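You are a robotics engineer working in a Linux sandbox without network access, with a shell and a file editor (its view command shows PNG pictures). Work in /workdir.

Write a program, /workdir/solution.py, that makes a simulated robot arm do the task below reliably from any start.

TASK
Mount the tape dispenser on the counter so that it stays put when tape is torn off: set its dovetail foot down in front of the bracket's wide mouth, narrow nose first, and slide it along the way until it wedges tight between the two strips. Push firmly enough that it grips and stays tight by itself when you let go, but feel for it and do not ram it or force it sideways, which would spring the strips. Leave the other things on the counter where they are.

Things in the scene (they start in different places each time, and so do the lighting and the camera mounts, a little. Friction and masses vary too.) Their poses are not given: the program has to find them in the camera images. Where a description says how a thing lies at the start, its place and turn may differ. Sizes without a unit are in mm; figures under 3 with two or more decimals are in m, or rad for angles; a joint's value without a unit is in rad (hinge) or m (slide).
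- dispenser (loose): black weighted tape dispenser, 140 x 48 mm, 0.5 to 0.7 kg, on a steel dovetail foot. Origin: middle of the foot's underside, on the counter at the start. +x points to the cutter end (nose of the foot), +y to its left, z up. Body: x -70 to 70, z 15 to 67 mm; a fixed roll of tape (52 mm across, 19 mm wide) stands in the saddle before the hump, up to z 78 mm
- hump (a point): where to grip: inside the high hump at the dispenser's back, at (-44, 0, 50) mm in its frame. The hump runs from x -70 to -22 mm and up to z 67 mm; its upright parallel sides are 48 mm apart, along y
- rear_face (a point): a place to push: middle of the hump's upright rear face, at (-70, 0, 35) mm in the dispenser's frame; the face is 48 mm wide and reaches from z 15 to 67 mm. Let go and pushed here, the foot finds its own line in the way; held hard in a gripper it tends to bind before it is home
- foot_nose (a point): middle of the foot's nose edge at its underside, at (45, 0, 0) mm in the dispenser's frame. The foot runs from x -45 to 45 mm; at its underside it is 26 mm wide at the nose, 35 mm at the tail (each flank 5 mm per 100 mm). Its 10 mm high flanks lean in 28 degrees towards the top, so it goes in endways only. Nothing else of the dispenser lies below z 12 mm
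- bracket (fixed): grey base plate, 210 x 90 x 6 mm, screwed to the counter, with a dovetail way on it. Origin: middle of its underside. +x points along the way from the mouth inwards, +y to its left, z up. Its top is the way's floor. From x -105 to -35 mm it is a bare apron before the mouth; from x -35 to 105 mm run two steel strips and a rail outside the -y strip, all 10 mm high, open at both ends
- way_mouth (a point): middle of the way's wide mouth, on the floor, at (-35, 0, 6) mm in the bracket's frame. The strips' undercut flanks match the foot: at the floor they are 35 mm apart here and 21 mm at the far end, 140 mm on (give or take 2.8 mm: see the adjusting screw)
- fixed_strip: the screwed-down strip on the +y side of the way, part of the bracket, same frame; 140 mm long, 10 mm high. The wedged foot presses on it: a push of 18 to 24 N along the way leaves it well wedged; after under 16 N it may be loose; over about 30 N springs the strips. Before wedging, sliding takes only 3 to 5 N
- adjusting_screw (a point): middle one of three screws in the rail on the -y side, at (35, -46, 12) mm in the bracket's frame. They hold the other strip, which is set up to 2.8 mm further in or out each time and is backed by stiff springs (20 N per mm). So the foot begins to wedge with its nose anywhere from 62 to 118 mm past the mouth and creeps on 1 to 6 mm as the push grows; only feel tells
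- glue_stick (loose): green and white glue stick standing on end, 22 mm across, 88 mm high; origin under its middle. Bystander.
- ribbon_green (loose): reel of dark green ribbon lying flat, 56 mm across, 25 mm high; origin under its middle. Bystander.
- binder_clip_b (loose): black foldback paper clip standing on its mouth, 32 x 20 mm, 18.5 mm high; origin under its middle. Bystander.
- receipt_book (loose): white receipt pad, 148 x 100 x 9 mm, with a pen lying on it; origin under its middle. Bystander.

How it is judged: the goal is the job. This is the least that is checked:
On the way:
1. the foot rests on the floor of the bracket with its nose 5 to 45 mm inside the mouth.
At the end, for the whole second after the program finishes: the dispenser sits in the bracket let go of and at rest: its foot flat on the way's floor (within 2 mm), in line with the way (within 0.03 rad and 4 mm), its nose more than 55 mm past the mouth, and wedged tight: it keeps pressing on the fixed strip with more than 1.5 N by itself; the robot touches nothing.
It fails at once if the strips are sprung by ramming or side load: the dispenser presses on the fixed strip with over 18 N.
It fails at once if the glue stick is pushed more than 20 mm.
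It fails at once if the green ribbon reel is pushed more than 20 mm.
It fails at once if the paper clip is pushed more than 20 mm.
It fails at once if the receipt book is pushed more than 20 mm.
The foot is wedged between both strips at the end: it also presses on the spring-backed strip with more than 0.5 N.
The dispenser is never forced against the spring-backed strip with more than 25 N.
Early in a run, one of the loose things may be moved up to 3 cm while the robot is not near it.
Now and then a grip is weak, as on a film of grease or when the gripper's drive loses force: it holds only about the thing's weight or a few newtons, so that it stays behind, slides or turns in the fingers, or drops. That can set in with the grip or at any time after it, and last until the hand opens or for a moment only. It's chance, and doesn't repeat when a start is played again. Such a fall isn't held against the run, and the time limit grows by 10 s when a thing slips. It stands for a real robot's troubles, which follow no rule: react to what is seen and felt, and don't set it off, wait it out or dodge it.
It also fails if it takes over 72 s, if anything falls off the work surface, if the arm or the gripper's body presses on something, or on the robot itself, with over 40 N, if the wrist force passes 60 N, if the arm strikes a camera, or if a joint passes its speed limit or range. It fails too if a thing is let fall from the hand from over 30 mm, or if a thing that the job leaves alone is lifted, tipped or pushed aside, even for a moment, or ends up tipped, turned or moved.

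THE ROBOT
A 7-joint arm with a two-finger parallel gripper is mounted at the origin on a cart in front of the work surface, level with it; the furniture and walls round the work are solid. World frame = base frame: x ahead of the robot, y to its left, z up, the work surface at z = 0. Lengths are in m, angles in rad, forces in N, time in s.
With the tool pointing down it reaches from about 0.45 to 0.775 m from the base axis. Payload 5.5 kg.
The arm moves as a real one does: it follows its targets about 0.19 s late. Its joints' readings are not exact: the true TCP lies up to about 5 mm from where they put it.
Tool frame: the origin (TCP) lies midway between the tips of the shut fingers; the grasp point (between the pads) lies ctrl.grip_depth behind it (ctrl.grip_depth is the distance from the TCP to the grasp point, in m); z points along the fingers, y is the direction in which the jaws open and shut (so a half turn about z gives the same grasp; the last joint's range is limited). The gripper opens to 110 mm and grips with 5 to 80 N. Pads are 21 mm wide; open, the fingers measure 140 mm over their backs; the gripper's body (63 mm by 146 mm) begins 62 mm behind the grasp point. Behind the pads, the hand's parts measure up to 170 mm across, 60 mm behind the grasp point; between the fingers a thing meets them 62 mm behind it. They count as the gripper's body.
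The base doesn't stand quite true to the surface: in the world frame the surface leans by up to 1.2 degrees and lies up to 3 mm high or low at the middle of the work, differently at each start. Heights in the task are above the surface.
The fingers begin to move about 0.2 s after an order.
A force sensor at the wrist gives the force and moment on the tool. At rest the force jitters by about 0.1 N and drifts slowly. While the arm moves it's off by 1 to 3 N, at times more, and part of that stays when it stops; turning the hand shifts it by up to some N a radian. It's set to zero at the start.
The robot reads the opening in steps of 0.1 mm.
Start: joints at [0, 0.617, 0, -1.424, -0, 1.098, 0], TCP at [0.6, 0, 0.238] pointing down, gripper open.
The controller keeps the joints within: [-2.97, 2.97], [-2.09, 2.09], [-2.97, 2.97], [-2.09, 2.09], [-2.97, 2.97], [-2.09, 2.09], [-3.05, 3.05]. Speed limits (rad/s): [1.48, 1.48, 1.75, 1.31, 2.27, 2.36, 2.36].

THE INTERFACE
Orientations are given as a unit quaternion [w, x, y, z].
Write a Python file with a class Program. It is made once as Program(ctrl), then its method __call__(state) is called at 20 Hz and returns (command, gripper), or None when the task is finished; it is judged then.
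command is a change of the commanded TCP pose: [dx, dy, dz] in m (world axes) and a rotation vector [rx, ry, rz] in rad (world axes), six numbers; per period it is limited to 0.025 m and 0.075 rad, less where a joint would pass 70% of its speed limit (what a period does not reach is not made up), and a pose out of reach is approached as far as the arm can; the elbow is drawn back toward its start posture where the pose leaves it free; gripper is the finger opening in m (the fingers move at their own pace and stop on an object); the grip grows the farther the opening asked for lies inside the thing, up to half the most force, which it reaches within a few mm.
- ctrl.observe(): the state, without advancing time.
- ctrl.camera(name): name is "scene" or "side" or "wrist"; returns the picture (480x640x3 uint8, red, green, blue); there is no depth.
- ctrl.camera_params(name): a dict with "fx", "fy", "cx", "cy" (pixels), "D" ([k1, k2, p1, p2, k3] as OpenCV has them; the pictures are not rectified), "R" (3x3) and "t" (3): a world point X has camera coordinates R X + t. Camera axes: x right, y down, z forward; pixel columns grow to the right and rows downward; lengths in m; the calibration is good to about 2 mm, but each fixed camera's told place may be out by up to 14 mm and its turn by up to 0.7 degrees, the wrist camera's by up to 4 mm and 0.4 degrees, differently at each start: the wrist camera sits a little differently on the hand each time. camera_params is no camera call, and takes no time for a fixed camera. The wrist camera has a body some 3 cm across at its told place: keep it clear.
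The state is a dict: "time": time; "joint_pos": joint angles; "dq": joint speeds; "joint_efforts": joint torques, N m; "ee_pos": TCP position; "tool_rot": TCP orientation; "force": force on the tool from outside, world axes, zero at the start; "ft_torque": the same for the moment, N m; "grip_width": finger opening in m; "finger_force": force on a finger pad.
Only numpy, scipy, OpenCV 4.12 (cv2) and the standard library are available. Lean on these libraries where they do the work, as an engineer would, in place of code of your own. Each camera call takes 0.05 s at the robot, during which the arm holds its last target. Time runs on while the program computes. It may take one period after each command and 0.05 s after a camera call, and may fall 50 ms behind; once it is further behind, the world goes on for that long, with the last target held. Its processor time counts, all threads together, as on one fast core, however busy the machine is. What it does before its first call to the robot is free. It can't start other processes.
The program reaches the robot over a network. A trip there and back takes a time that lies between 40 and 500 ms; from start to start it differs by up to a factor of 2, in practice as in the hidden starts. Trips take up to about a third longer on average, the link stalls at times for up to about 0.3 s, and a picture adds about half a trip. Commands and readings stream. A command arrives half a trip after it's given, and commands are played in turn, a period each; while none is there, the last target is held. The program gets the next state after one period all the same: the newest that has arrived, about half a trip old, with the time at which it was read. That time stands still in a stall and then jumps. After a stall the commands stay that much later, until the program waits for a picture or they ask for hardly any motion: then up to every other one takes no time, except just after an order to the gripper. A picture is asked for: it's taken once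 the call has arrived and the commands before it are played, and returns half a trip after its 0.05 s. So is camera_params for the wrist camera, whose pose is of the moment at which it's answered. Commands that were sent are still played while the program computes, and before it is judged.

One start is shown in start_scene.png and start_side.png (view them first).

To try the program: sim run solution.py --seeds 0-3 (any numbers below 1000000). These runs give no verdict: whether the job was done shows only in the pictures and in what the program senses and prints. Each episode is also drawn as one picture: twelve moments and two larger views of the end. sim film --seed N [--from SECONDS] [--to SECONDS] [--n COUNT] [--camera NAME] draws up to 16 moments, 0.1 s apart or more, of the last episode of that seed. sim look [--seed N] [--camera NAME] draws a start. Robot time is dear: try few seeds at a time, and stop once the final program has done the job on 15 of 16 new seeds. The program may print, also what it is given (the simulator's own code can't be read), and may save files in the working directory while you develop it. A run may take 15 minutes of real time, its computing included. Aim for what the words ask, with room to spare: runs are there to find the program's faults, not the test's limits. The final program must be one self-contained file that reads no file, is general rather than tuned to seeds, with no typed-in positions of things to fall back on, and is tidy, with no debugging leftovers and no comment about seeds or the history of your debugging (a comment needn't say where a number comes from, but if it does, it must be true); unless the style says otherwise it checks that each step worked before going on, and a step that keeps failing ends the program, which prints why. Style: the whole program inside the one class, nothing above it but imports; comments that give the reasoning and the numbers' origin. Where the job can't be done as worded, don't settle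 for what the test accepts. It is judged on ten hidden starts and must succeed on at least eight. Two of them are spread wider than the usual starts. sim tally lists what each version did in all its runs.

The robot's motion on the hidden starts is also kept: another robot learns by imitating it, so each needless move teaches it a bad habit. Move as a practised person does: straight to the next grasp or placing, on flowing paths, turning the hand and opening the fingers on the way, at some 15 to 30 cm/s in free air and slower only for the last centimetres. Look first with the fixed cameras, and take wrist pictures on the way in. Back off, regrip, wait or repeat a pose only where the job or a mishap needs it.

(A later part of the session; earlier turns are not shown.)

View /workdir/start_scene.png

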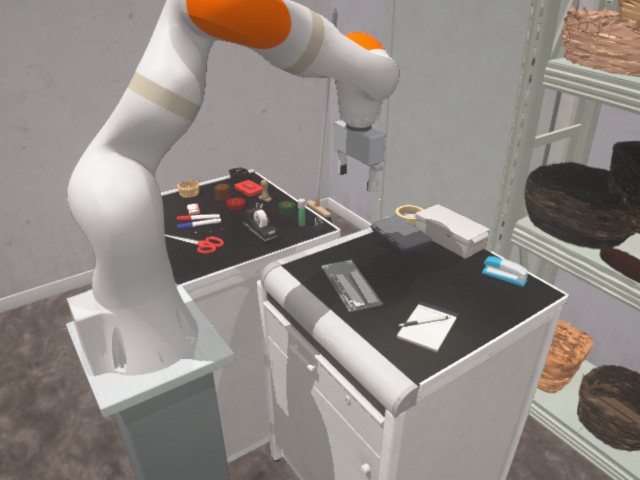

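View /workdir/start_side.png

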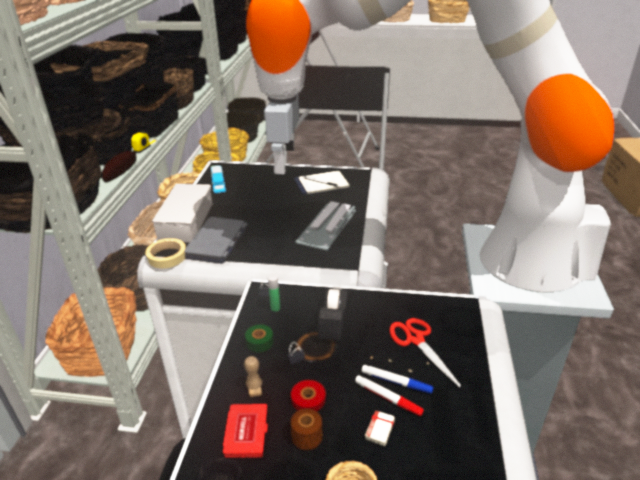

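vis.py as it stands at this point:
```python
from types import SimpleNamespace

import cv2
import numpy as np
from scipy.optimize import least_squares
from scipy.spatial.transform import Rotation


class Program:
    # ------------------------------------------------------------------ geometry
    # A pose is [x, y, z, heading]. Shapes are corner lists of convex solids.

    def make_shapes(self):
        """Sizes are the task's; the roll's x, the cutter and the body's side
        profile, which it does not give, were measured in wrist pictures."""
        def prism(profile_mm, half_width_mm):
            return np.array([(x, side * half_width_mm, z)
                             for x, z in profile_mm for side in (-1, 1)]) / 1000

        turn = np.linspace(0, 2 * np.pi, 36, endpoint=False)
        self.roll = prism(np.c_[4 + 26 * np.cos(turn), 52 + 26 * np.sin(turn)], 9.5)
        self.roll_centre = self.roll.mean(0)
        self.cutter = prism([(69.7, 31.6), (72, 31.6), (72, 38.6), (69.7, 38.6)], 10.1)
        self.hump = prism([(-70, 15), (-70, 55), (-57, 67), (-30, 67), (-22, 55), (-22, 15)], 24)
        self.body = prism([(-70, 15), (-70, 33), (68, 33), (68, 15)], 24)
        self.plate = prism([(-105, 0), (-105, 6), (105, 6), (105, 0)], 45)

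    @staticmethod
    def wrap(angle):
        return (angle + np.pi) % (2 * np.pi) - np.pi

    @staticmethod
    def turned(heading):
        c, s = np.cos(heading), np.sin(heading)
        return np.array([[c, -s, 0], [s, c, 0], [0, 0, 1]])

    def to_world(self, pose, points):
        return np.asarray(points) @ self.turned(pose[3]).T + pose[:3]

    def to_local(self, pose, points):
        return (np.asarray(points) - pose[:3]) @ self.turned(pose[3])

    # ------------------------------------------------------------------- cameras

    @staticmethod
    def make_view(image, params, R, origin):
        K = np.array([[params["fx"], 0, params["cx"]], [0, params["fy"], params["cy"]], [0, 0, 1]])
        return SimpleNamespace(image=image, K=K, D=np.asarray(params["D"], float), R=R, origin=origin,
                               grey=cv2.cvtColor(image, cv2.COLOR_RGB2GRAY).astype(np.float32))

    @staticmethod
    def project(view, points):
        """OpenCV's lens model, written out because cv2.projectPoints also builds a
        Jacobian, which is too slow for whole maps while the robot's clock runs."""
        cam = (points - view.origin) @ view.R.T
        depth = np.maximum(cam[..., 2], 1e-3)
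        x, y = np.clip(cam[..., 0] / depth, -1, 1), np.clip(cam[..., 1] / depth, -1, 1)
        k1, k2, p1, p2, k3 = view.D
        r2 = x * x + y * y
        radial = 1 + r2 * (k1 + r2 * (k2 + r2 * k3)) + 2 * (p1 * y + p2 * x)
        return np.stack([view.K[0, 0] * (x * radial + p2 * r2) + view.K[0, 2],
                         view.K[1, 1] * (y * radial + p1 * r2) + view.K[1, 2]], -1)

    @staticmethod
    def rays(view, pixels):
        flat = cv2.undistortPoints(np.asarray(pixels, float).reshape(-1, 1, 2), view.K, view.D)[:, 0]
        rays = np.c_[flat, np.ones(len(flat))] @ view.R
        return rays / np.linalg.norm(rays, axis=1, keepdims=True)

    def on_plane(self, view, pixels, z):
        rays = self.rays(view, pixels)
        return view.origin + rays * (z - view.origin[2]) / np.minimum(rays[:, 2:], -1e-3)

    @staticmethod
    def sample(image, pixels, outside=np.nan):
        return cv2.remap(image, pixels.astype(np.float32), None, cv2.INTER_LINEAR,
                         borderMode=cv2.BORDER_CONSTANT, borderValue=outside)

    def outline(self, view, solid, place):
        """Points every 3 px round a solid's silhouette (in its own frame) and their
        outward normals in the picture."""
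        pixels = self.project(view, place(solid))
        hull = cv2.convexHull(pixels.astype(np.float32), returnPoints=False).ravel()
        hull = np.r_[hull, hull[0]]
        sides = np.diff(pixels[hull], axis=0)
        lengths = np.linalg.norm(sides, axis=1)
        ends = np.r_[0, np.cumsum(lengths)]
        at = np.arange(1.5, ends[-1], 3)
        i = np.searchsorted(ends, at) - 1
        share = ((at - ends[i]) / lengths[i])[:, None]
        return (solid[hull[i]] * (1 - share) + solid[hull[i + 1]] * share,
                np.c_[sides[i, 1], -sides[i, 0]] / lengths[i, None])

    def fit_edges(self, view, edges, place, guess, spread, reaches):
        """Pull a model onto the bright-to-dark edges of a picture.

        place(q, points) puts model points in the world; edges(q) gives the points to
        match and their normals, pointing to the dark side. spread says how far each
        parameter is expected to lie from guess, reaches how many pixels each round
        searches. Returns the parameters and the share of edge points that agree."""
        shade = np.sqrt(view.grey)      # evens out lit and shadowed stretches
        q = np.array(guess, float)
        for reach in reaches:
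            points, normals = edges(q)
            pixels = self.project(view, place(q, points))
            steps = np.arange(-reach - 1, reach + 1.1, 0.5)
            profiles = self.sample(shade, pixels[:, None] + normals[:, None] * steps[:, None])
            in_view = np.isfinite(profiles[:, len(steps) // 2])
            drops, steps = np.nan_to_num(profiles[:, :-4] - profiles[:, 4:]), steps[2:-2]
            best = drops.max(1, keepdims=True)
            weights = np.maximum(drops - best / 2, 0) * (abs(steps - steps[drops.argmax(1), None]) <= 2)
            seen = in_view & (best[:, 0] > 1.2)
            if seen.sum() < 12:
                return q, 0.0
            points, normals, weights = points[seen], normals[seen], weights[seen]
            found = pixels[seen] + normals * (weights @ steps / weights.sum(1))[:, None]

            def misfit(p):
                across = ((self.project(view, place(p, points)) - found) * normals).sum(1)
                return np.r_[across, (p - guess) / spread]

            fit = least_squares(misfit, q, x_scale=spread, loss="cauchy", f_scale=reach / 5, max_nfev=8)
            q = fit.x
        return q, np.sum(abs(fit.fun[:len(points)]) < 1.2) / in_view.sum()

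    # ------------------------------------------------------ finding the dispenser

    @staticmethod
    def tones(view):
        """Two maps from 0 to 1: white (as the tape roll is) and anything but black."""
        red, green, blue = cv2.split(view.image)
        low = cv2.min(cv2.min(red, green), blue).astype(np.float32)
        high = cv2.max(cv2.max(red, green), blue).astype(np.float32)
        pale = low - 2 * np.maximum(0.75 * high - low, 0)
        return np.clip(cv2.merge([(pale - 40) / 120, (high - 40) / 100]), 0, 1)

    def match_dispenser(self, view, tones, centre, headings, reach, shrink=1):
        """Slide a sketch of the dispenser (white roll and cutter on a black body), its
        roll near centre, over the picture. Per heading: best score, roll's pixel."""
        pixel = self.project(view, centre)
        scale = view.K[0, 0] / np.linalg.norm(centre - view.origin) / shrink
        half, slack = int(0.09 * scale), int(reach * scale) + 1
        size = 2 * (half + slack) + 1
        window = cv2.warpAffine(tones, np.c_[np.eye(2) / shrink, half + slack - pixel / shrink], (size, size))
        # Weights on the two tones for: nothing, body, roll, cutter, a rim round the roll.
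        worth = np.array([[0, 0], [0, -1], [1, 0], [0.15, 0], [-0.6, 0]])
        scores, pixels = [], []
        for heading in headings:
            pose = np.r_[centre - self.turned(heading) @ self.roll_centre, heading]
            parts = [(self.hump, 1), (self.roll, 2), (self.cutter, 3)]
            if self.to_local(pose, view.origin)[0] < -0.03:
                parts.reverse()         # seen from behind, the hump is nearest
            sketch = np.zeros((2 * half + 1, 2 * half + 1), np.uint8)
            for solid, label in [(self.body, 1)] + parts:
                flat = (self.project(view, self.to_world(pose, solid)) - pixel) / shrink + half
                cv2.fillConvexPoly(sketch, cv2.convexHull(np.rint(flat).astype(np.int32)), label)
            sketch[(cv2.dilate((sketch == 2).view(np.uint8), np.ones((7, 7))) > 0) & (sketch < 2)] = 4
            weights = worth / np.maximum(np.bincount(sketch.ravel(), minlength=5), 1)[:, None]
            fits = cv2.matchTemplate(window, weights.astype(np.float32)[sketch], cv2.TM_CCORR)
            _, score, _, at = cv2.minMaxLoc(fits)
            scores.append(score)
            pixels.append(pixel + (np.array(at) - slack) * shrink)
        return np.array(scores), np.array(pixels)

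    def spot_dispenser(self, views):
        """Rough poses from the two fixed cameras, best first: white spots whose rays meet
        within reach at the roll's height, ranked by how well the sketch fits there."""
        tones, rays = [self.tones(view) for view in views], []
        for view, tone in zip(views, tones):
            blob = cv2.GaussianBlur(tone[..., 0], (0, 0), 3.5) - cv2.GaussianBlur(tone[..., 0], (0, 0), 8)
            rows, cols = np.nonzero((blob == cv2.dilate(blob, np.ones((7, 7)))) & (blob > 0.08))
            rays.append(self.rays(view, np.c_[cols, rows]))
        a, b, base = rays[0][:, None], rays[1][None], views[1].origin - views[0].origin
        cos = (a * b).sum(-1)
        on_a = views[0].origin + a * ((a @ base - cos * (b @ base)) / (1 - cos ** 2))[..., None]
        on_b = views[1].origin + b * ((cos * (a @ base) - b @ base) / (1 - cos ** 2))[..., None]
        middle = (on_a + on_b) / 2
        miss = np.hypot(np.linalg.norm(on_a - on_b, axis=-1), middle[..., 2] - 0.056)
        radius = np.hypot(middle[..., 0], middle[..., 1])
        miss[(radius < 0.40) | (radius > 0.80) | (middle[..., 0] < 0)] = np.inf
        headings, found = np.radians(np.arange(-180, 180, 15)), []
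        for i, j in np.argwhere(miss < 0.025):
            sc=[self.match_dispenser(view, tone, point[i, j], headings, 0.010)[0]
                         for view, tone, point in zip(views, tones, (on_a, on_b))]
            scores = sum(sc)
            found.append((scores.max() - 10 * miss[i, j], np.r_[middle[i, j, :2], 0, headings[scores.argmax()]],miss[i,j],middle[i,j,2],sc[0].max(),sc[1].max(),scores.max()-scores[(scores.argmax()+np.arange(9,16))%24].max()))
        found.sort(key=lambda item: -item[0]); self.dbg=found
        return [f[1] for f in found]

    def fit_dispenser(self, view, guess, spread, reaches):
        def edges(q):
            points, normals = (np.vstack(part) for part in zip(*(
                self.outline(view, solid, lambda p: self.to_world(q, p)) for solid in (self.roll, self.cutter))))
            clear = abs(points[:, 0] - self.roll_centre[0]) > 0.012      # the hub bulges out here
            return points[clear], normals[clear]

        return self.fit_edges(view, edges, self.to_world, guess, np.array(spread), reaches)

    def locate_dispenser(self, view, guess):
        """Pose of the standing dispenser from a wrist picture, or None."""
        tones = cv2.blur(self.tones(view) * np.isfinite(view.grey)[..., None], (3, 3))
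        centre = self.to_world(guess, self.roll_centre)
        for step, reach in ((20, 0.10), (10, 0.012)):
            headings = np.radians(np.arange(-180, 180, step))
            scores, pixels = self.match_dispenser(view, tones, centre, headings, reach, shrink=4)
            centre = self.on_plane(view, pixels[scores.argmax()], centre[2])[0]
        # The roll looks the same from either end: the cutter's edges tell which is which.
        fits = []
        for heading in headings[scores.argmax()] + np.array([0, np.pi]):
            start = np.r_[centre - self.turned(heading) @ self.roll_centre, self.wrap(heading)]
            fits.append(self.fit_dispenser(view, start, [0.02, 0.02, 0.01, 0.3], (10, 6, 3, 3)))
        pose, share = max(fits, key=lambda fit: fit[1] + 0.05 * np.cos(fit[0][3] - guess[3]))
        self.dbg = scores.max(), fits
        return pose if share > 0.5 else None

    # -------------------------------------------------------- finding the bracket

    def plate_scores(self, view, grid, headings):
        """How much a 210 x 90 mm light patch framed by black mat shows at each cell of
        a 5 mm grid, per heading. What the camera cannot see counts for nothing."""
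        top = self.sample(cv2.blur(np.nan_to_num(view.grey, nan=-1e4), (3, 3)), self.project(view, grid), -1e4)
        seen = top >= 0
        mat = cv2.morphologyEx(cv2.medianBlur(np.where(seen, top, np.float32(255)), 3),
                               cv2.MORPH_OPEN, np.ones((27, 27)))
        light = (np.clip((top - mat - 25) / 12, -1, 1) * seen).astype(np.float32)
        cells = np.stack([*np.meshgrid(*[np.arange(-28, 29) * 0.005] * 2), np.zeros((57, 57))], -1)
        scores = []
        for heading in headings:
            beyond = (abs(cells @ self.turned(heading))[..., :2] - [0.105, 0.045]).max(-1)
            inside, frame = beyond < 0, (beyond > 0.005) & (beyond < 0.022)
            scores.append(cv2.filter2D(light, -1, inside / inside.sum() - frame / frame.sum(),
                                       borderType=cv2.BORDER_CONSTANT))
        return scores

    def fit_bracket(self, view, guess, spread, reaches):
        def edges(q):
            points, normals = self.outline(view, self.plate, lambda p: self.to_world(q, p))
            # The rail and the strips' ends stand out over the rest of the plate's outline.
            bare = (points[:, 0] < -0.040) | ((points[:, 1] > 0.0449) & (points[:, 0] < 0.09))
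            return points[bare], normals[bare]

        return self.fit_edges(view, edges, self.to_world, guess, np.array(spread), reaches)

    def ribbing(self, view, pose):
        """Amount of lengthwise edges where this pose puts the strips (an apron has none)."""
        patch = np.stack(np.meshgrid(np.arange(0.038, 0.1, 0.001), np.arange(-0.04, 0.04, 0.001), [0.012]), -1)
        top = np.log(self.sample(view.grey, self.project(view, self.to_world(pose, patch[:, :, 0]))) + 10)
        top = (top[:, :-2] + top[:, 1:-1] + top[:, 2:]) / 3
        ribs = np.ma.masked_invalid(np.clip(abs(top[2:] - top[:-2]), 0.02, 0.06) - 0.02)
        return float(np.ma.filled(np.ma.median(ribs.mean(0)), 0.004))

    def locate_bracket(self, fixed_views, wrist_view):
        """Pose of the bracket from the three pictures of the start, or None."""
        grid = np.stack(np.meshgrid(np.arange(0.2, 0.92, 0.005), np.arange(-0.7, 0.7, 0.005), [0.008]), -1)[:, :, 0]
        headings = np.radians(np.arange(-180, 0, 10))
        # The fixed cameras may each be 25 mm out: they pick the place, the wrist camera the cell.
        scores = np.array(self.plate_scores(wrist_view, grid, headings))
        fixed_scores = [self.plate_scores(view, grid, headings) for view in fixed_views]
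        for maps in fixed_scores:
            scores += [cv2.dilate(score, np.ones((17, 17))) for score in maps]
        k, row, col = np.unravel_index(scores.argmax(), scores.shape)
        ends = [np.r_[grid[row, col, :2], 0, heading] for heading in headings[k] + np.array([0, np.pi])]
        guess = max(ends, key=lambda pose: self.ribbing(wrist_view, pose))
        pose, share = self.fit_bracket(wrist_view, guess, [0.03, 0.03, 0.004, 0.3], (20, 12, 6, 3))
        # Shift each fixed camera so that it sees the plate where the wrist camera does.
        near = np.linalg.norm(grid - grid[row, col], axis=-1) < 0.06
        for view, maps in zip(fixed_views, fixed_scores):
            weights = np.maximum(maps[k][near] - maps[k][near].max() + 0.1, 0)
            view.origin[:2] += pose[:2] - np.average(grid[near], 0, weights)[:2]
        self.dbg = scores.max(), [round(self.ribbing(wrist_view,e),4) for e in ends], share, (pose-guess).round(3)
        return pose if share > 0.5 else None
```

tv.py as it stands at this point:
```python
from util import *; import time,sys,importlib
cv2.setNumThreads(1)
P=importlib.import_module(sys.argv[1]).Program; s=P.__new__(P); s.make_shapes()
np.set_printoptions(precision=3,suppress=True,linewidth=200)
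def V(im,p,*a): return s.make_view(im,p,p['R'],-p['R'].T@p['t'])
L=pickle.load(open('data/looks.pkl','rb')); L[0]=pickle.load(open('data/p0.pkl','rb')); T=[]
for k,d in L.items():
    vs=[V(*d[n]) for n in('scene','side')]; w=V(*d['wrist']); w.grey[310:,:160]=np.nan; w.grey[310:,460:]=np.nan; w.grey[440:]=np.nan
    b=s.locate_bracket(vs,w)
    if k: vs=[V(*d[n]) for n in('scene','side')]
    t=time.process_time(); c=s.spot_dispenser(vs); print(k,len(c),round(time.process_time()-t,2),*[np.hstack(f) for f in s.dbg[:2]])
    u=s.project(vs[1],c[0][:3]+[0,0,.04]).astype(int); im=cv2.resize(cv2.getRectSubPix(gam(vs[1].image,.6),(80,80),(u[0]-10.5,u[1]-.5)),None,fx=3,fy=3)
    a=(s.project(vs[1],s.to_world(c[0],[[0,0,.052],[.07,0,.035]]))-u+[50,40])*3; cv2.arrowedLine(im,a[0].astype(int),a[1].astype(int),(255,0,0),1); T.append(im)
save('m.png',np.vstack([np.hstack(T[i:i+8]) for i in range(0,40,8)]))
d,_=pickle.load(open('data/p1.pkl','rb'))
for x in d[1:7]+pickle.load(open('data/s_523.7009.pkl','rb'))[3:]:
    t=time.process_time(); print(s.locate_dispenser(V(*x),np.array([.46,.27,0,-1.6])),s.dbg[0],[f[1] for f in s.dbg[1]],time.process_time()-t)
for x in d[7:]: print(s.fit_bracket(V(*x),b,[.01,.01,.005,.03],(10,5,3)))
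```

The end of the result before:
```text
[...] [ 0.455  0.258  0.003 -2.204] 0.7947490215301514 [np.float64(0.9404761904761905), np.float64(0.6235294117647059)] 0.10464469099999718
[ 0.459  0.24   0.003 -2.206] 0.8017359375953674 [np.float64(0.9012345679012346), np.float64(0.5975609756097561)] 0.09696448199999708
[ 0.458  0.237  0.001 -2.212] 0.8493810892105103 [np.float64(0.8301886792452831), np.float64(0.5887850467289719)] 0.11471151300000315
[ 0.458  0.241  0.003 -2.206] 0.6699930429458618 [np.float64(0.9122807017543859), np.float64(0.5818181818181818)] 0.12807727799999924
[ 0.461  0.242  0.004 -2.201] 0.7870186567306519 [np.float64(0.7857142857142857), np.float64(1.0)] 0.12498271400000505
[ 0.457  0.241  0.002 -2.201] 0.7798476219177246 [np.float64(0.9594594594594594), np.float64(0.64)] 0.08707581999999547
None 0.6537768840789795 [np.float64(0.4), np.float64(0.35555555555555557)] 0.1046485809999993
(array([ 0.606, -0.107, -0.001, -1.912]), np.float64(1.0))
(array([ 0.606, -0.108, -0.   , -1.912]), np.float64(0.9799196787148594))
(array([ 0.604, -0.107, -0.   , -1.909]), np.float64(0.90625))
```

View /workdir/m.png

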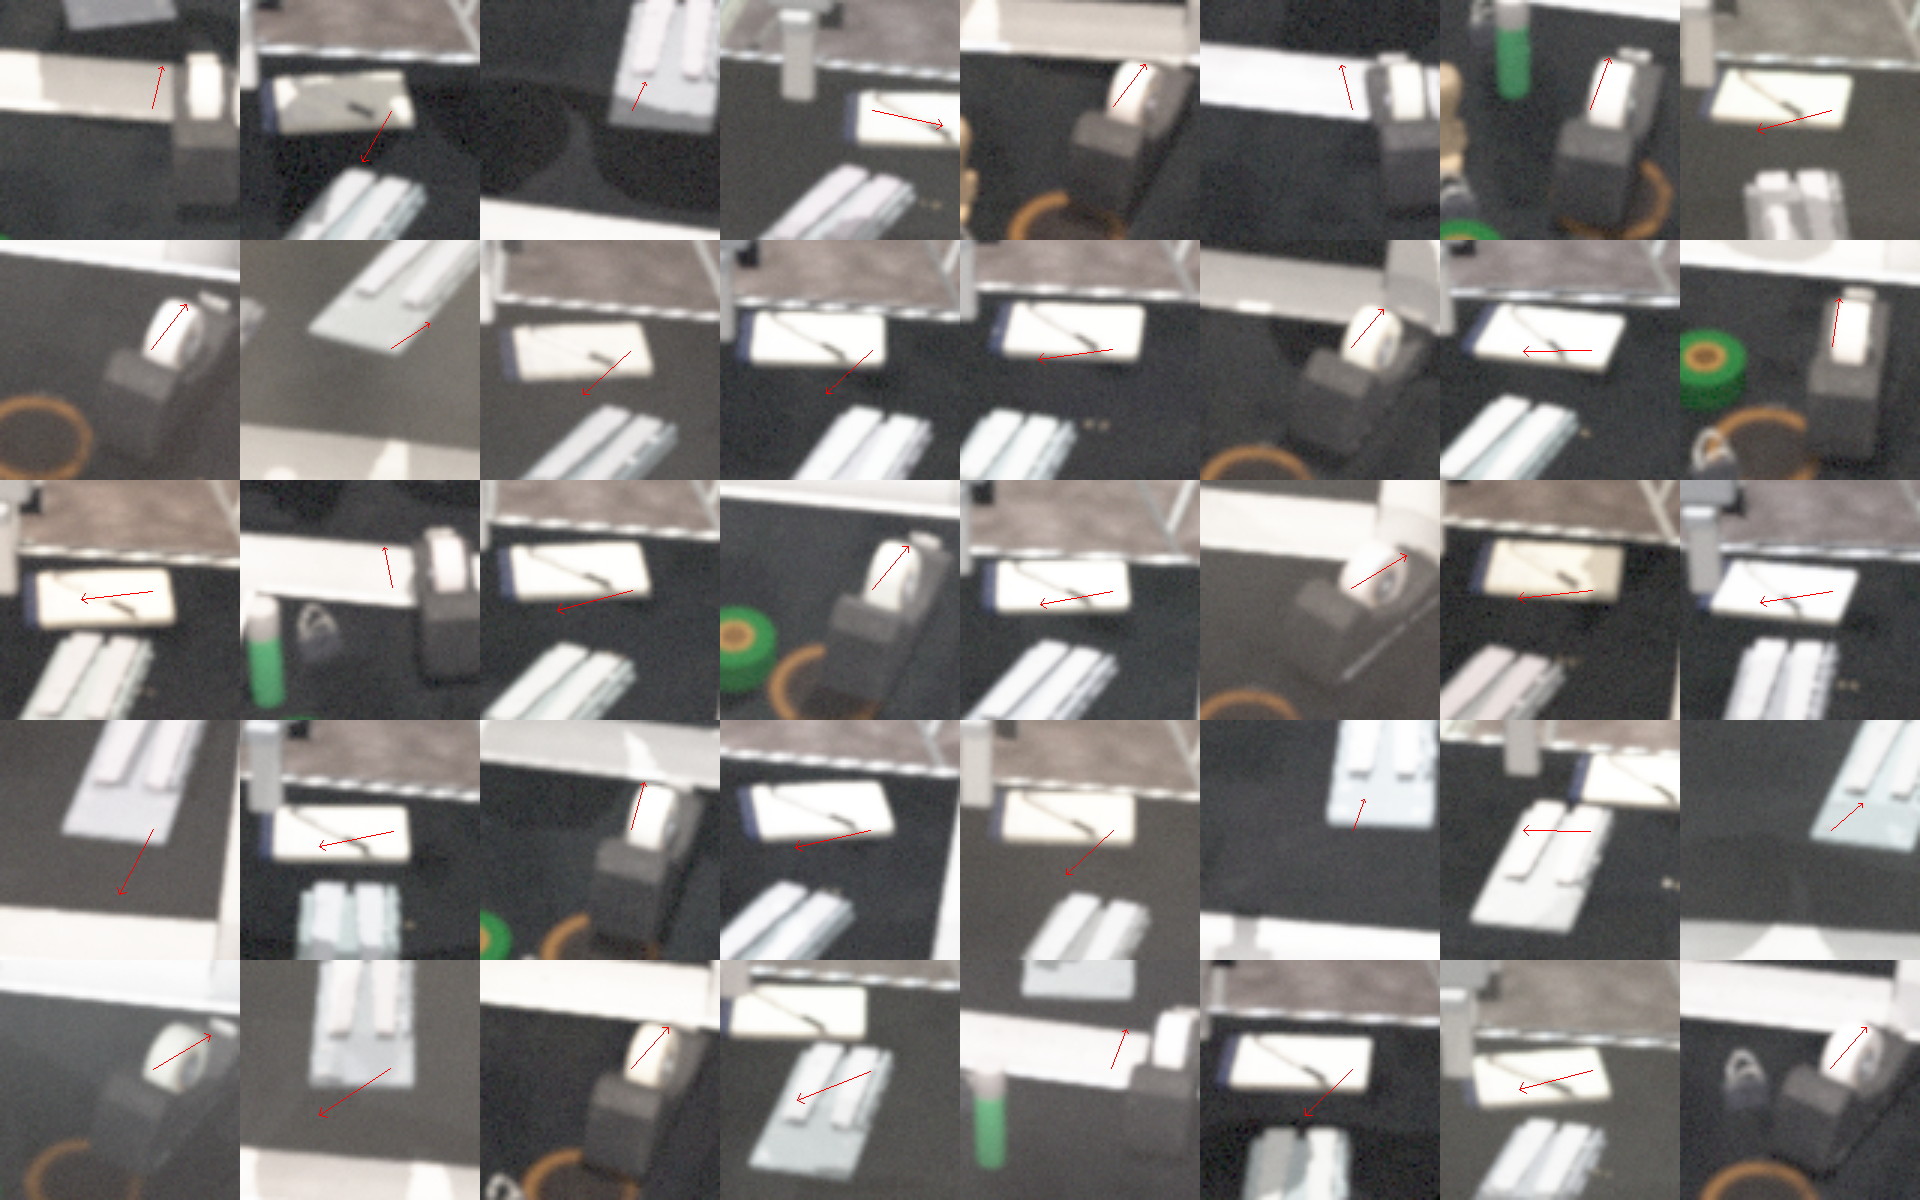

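```bash
cd /workdir; python3 - <<'E'
s=open('vis.py').read()
s=s.replace("tones, rays = [self.tones(view) for view in views], []","tones, rays, alone = [self.tones(view) for view in views], [], []")
s=s.replace('''            rays.append(self.rays(view, np.c_[cols, rows]))
''','''            rays.append(self.rays(view, np.c_[cols, rows]))
            # The roll spans some 10 x 20 px; paper and counter edges are larger patches.
            _, labels, stats, _ = cv2.connectedComponentsWithStats((tone[..., 0] > 0.5).view(np.uint8))
            small = (stats[:, 2:4].max(1) < 40) & (stats[:, cv2.CC_STAT_AREA] > 50)
            alone.append(small[labels[rows, cols]])
''').replace("        headings, found =","        miss[~(alone[0][:, None] | alone[1])] = np.inf\n        headings, found =")
s=s.replace("scores.max() - 10 * miss[i, j],","scores.max() - 10 * miss[i, j] + 0.2 * (alone[0][i] & alone[1][j]),")
open('vis.py','w').write(s)
t=open('tv.py').read().replace("    if k: vs=[V(*d[n]) for n in('scene','side')]\n","")
t+='''
save('m2.png',gam(np.hstack([x[0] for x in pickle.load(open('data/s_523.7009.pkl','rb'))[2:]]),.7))'''
open('tv.py','w').write(t)
E
python3 tv.py vis
```

View /workdir/m.png

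View /workdir/m2.png

```text
1 5 0.29 [ 0.927  0.433  0.19   0.    -1.571  0.022  0.077  0.585  0.501  0.127] [ 0.919  0.334  0.523  0.    -1.833  0.02   0.038  0.431  0.509  0.264]
2 5 0.28 [ 1.105  0.435  0.258  0.    -2.094  0.011  0.065  0.586  0.729  0.486] [ 0.941  0.335  0.517  0.    -1.833  0.021  0.037  0.445  0.51   0.257]
3 7 0.41 [ 1.16   0.426  0.275  0.    -1.309  0.025  0.079  0.607  0.803  0.607] [ 0.986  0.337  0.54   0.    -1.833  0.023  0.033  0.36   0.66   0.344]
4 4 0.24 [ 1.255  0.467  0.294  0.    -1.571  0.016  0.071  0.445  0.781  0.488] [ 0.939  0.339  0.519  0.    -1.833  0.019  0.041  0.354  0.579  0.209]
5 4 0.24 [ 1.06   0.456  0.277  0.    -1.833  0.017  0.07   0.579  0.76   0.496] [ 0.845  0.346  0.519  0.    -1.833  0.023  0.04   0.443  0.523  0.198]
6 3 0.18 [ 1.008  0.336  0.515  0.    -1.833  0.016  0.043  0.436  0.531  0.291] [0.361 0.326 0.482 0.    1.309 0.011 0.06  0.481 0.153 0.08 ]
7 11 0.59 [ 1.312  0.493  0.327  0.    -1.571  0.016  0.072  0.481  0.79   0.275] [ 1.173  0.49   0.314  0.    -1.571  0.023  0.079  0.478  0.728  0.209]
8 4 0.23 [ 1.103  0.447  0.324  0.    -1.833  0.015  0.071  0.416  0.688  0.194] [ 0.704  0.335  0.52   0.    -1.833  0.021  0.039  0.301  0.462  0.124]
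9 5 0.28 [ 1.264  0.405  0.299  0.    -1.833  0.018  0.07   0.581  0.691  0.411] [ 0.976  0.338  0.516  0.    -1.833  0.018  0.04   0.411  0.549  0.346]
10 5 0.28 [ 0.906  0.502  0.296  0.    -1.571  0.017  0.073  0.355  0.535  0.334] [ 0.6    0.336  0.518  0.    -1.833  0.02   0.042  0.206  0.393  0.245]
11 5 0.27 [ 1.356  0.511  0.342  0.    -1.571  0.015  0.071  0.548  0.763  0.313] [ 0.936  0.331  0.514  0.    -1.833  0.017  0.041  0.441  0.465  0.394]
12 7 0.38 [ 1.154  0.492  0.311  0.    -1.833  0.014  0.07   0.375  0.751  0.254] [ 0.804  0.338  0.525  0.    -1.833  0.02   0.039  0.268  0.541  0.284]
13 5 0.28 [ 1.262  0.454  0.271  0.    -1.571  0.014  0.069  0.601  0.799  0.667] [ 0.971  0.341  0.519  0.    -1.833  0.021  0.039  0.436  0.547  0.336]
14 6 0.33 [ 1.077  0.407  0.247  0.    -1.833  0.016  0.069  0.523  0.729  0.576] [ 0.796  0.324  0.51   0.    -1.833  0.021  0.044  0.277  0.527  0.299]
15 5 0.28 [ 1.335  0.513  0.328  0.    -1.309  0.021  0.071  0.586  0.754  0.411] [ 1.16   0.514  0.318  0.    -1.309  0.023  0.078  0.577  0.608  0.252]
16 4 0.23 [ 1.415  0.435  0.303  0.    -1.571  0.014  0.07   0.542  0.823  0.463] [ 0.86   0.34   0.528  0.    -1.833  0.024  0.035  0.442  0.542  0.253]
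17 6 0.35 [ 1.004  0.344  0.54   0.    -1.833  0.025  0.032  0.377  0.676  0.406] [ 0.948  0.336  0.512  0.    -1.833  0.013  0.045  0.396  0.48   0.333]
18 7 0.37 [ 1.025  0.533  0.214  0.    -1.309  0.017  0.058  0.452  0.744  0.491] [ 0.834  0.334  0.526  0.    -1.833  0.021  0.037  0.369  0.489  0.231]
19 9 0.48 [ 1.405  0.5    0.321  0.    -1.571  0.018  0.073  0.575  0.809  0.333] [ 1.214  0.499  0.311  0.    -1.571  0.024  0.08   0.567  0.687  0.202]
20 5 0.27 [ 1.538  0.442  0.301  0.    -1.833  0.013  0.069  0.692  0.775  0.344] [ 1.453  0.439  0.289  0.    -1.833  0.02   0.076  0.682  0.77   0.327]
21 4 0.23 [ 1.126  0.463  0.274  0.    -1.309  0.017  0.072  0.538  0.762  0.551] [ 1.023  0.341  0.521  0.    -1.833  0.02   0.041  0.467  0.572  0.251]
22 5 0.28 [ 0.912  0.333  0.516  0.    -1.833  0.017  0.041  0.369  0.513  0.297] [ 0.871  0.414  0.25   0.    -2.094  0.015  0.069  0.519  0.578  0.496]
23 6 0.32 [ 1.236  0.471  0.282  0.    -1.571  0.014  0.069  0.479  0.893  0.699] [ 0.826  0.336  0.517  0.    -1.833  0.022  0.038  0.354  0.494  0.212]
24 8 0.43 [ 1.314  0.456  0.333  0.    -1.571  0.015  0.071  0.564  0.833  0.206] [ 1.107  0.453  0.32   0.    -1.571  0.022  0.078  0.558  0.694  0.048]
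25 5 0.27 [ 1.145  0.435  0.267  0.    -1.309  0.018  0.07   0.608  0.722  0.634] [0.878 0.366 0.416 0.    1.309 0.022 0.036 0.724 0.452 0.312]
26 6 0.32 [ 1.311  0.519  0.265  0.    -1.571  0.013  0.067  0.636  0.802  0.696] [ 1.002  0.331  0.521  0.    -1.833  0.018  0.04   0.442  0.536  0.344]
27 4 0.23 [ 1.277  0.467  0.279  0.    -1.571  0.01   0.066  0.642  0.818  0.53 ] [ 1.001  0.339  0.52   0.    -1.833  0.021  0.036  0.493  0.549  0.302]
28 5 0.27 [ 1.101  0.418  0.268  0.    -1.571  0.013  0.068  0.458  0.772  0.614] [ 0.856  0.34   0.522  0.    -1.833  0.021  0.038  0.346  0.552  0.215]
29 5 0.28 [ 1.118  0.399  0.286  0.    -1.309  0.014  0.07   0.599  0.662  0.603] [ 0.821  0.338  0.523  0.    -1.833  0.021  0.04   0.409  0.445  0.271]
30 5 0.28 [ 1.362  0.408  0.27   0.    -1.309  0.021  0.075  0.645  0.924  0.776] [ 1.111  0.325  0.51   0.    -1.833  0.014  0.043  0.451  0.599  0.32 ]
31 6 0.33 [ 0.951  0.341  0.53   0.    -1.833  0.025  0.032  0.278  0.725  0.344] [ 0.877  0.335  0.503  0.    -1.833  0.016  0.046  0.263  0.579  0.241]
32 4 0.23 [ 1.27   0.454  0.251  0.    -1.571  0.011  0.066  0.618  0.759  0.704] [ 0.817  0.338  0.521  0.    -1.833  0.024  0.037  0.444  0.464  0.17 ]
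33 4 0.23 [ 1.18   0.439  0.288  0.    -2.094  0.017  0.07   0.488  0.667  0.436] [ 0.939  0.34   0.515  0.    -1.833  0.019  0.04   0.415  0.512  0.294]
34 5 0.28 [ 0.831  0.505  0.275  0.    -1.571  0.018  0.068  0.359  0.68   0.475] [ 0.62   0.331  0.519  0.    -1.833  0.015  0.042  0.26   0.355  0.226]
35 6 0.32 [ 1.136  0.444  0.274  0.    -1.833  0.017  0.073  0.596  0.784  0.511] [ 1.071  0.549 -0.243  0.     0.524  0.01   0.053  0.528  0.735  0.432]
36 4 0.23 [ 1.13   0.421  0.265  0.    -1.571  0.02   0.076  0.584  0.754  0.622] [ 0.952  0.338  0.507  0.    -1.833  0.02   0.042  0.444  0.505  0.321]
37 6 0.32 [ 0.808  0.498  0.209  0.    -1.571  0.022  0.056  0.367  0.667  0.523] [ 0.75   0.337  0.519  0.    -1.833  0.021  0.038  0.253  0.511  0.251]
38 7 0.37 [ 1.331  0.417  0.312  0.    -1.571  0.019  0.075  0.543  0.843  0.291] [ 0.944  0.331  0.515  0.    -1.833  0.017  0.039  0.43   0.487  0.185]
39 5 0.27 [ 0.957  0.491  0.282  0.    -1.571  0.017  0.073  0.393  0.741  0.475] [ 0.775  0.338  0.511  0.    -1.833  0.021  0.044  0.338  0.447  0.224]
40 5 0.27 [ 1.13   0.439  0.265  0.    -2.094  0.015  0.067  0.619  0.708  0.475] [ 1.028  0.336  0.52   0.    -1.833  0.018  0.04   0.447  0.557  0.355]
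0 7 0.37 [ 0.926  0.463  0.269  0.    -2.094  0.017  0.069  0.45   0.642  0.49 ] [ 0.876  0.334  0.516  0.    -1.833  0.018  0.041  0.294  0.56   0.284]
[ 0.455  0.258  0.003 -2.204] 0.7947490215301514 [np.float64(0.9404761904761905), np.float64(0.6235294117647059)] 0.10596040100000081
[ 0.459  0.24   0.003 -2.206] 0.8017359375953674 [np.float64(0.9012345679012346), np.float64(0.5975609756097561)] 0.09483698000000018
[ 0.458  0.237  0.001 -2.212] 0.8493810892105103 [np.float64(0.8301886792452831), np.float64(0.5887850467289719)] 0.11113881800000058
[ 0.458  0.241  0.003 -2.206] 0.6699930429458618 [np.float64(0.9122807017543859), np.float64(0.5818181818181818)] 0.12493475500000173
[ 0.461  0.242  0.004 -2.201] 0.7870186567306519 [np.float64(0.7857142857142857), np.float64(1.0)] 0.1260111749999986
[ 0.457  0.241  0.002 -2.201] 0.7798476219177246 [np.float64(0.9594594594594594), np.float64(0.64)] 0.08974679399999985
None 0.6537768840789795 [np.float64(0.4), np.float64(0.35555555555555557)] 0.10838758500000267
(array([ 0.606, -0.107, -0.001, -1.912]), np.float64(1.0))
(array([ 0.606, -0.108, -0.   , -1.912]), np.float64(0.9799196787148594))
(array([ 0.604, -0.107, -0.   , -1.909]), np.float64(0.90625))
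```

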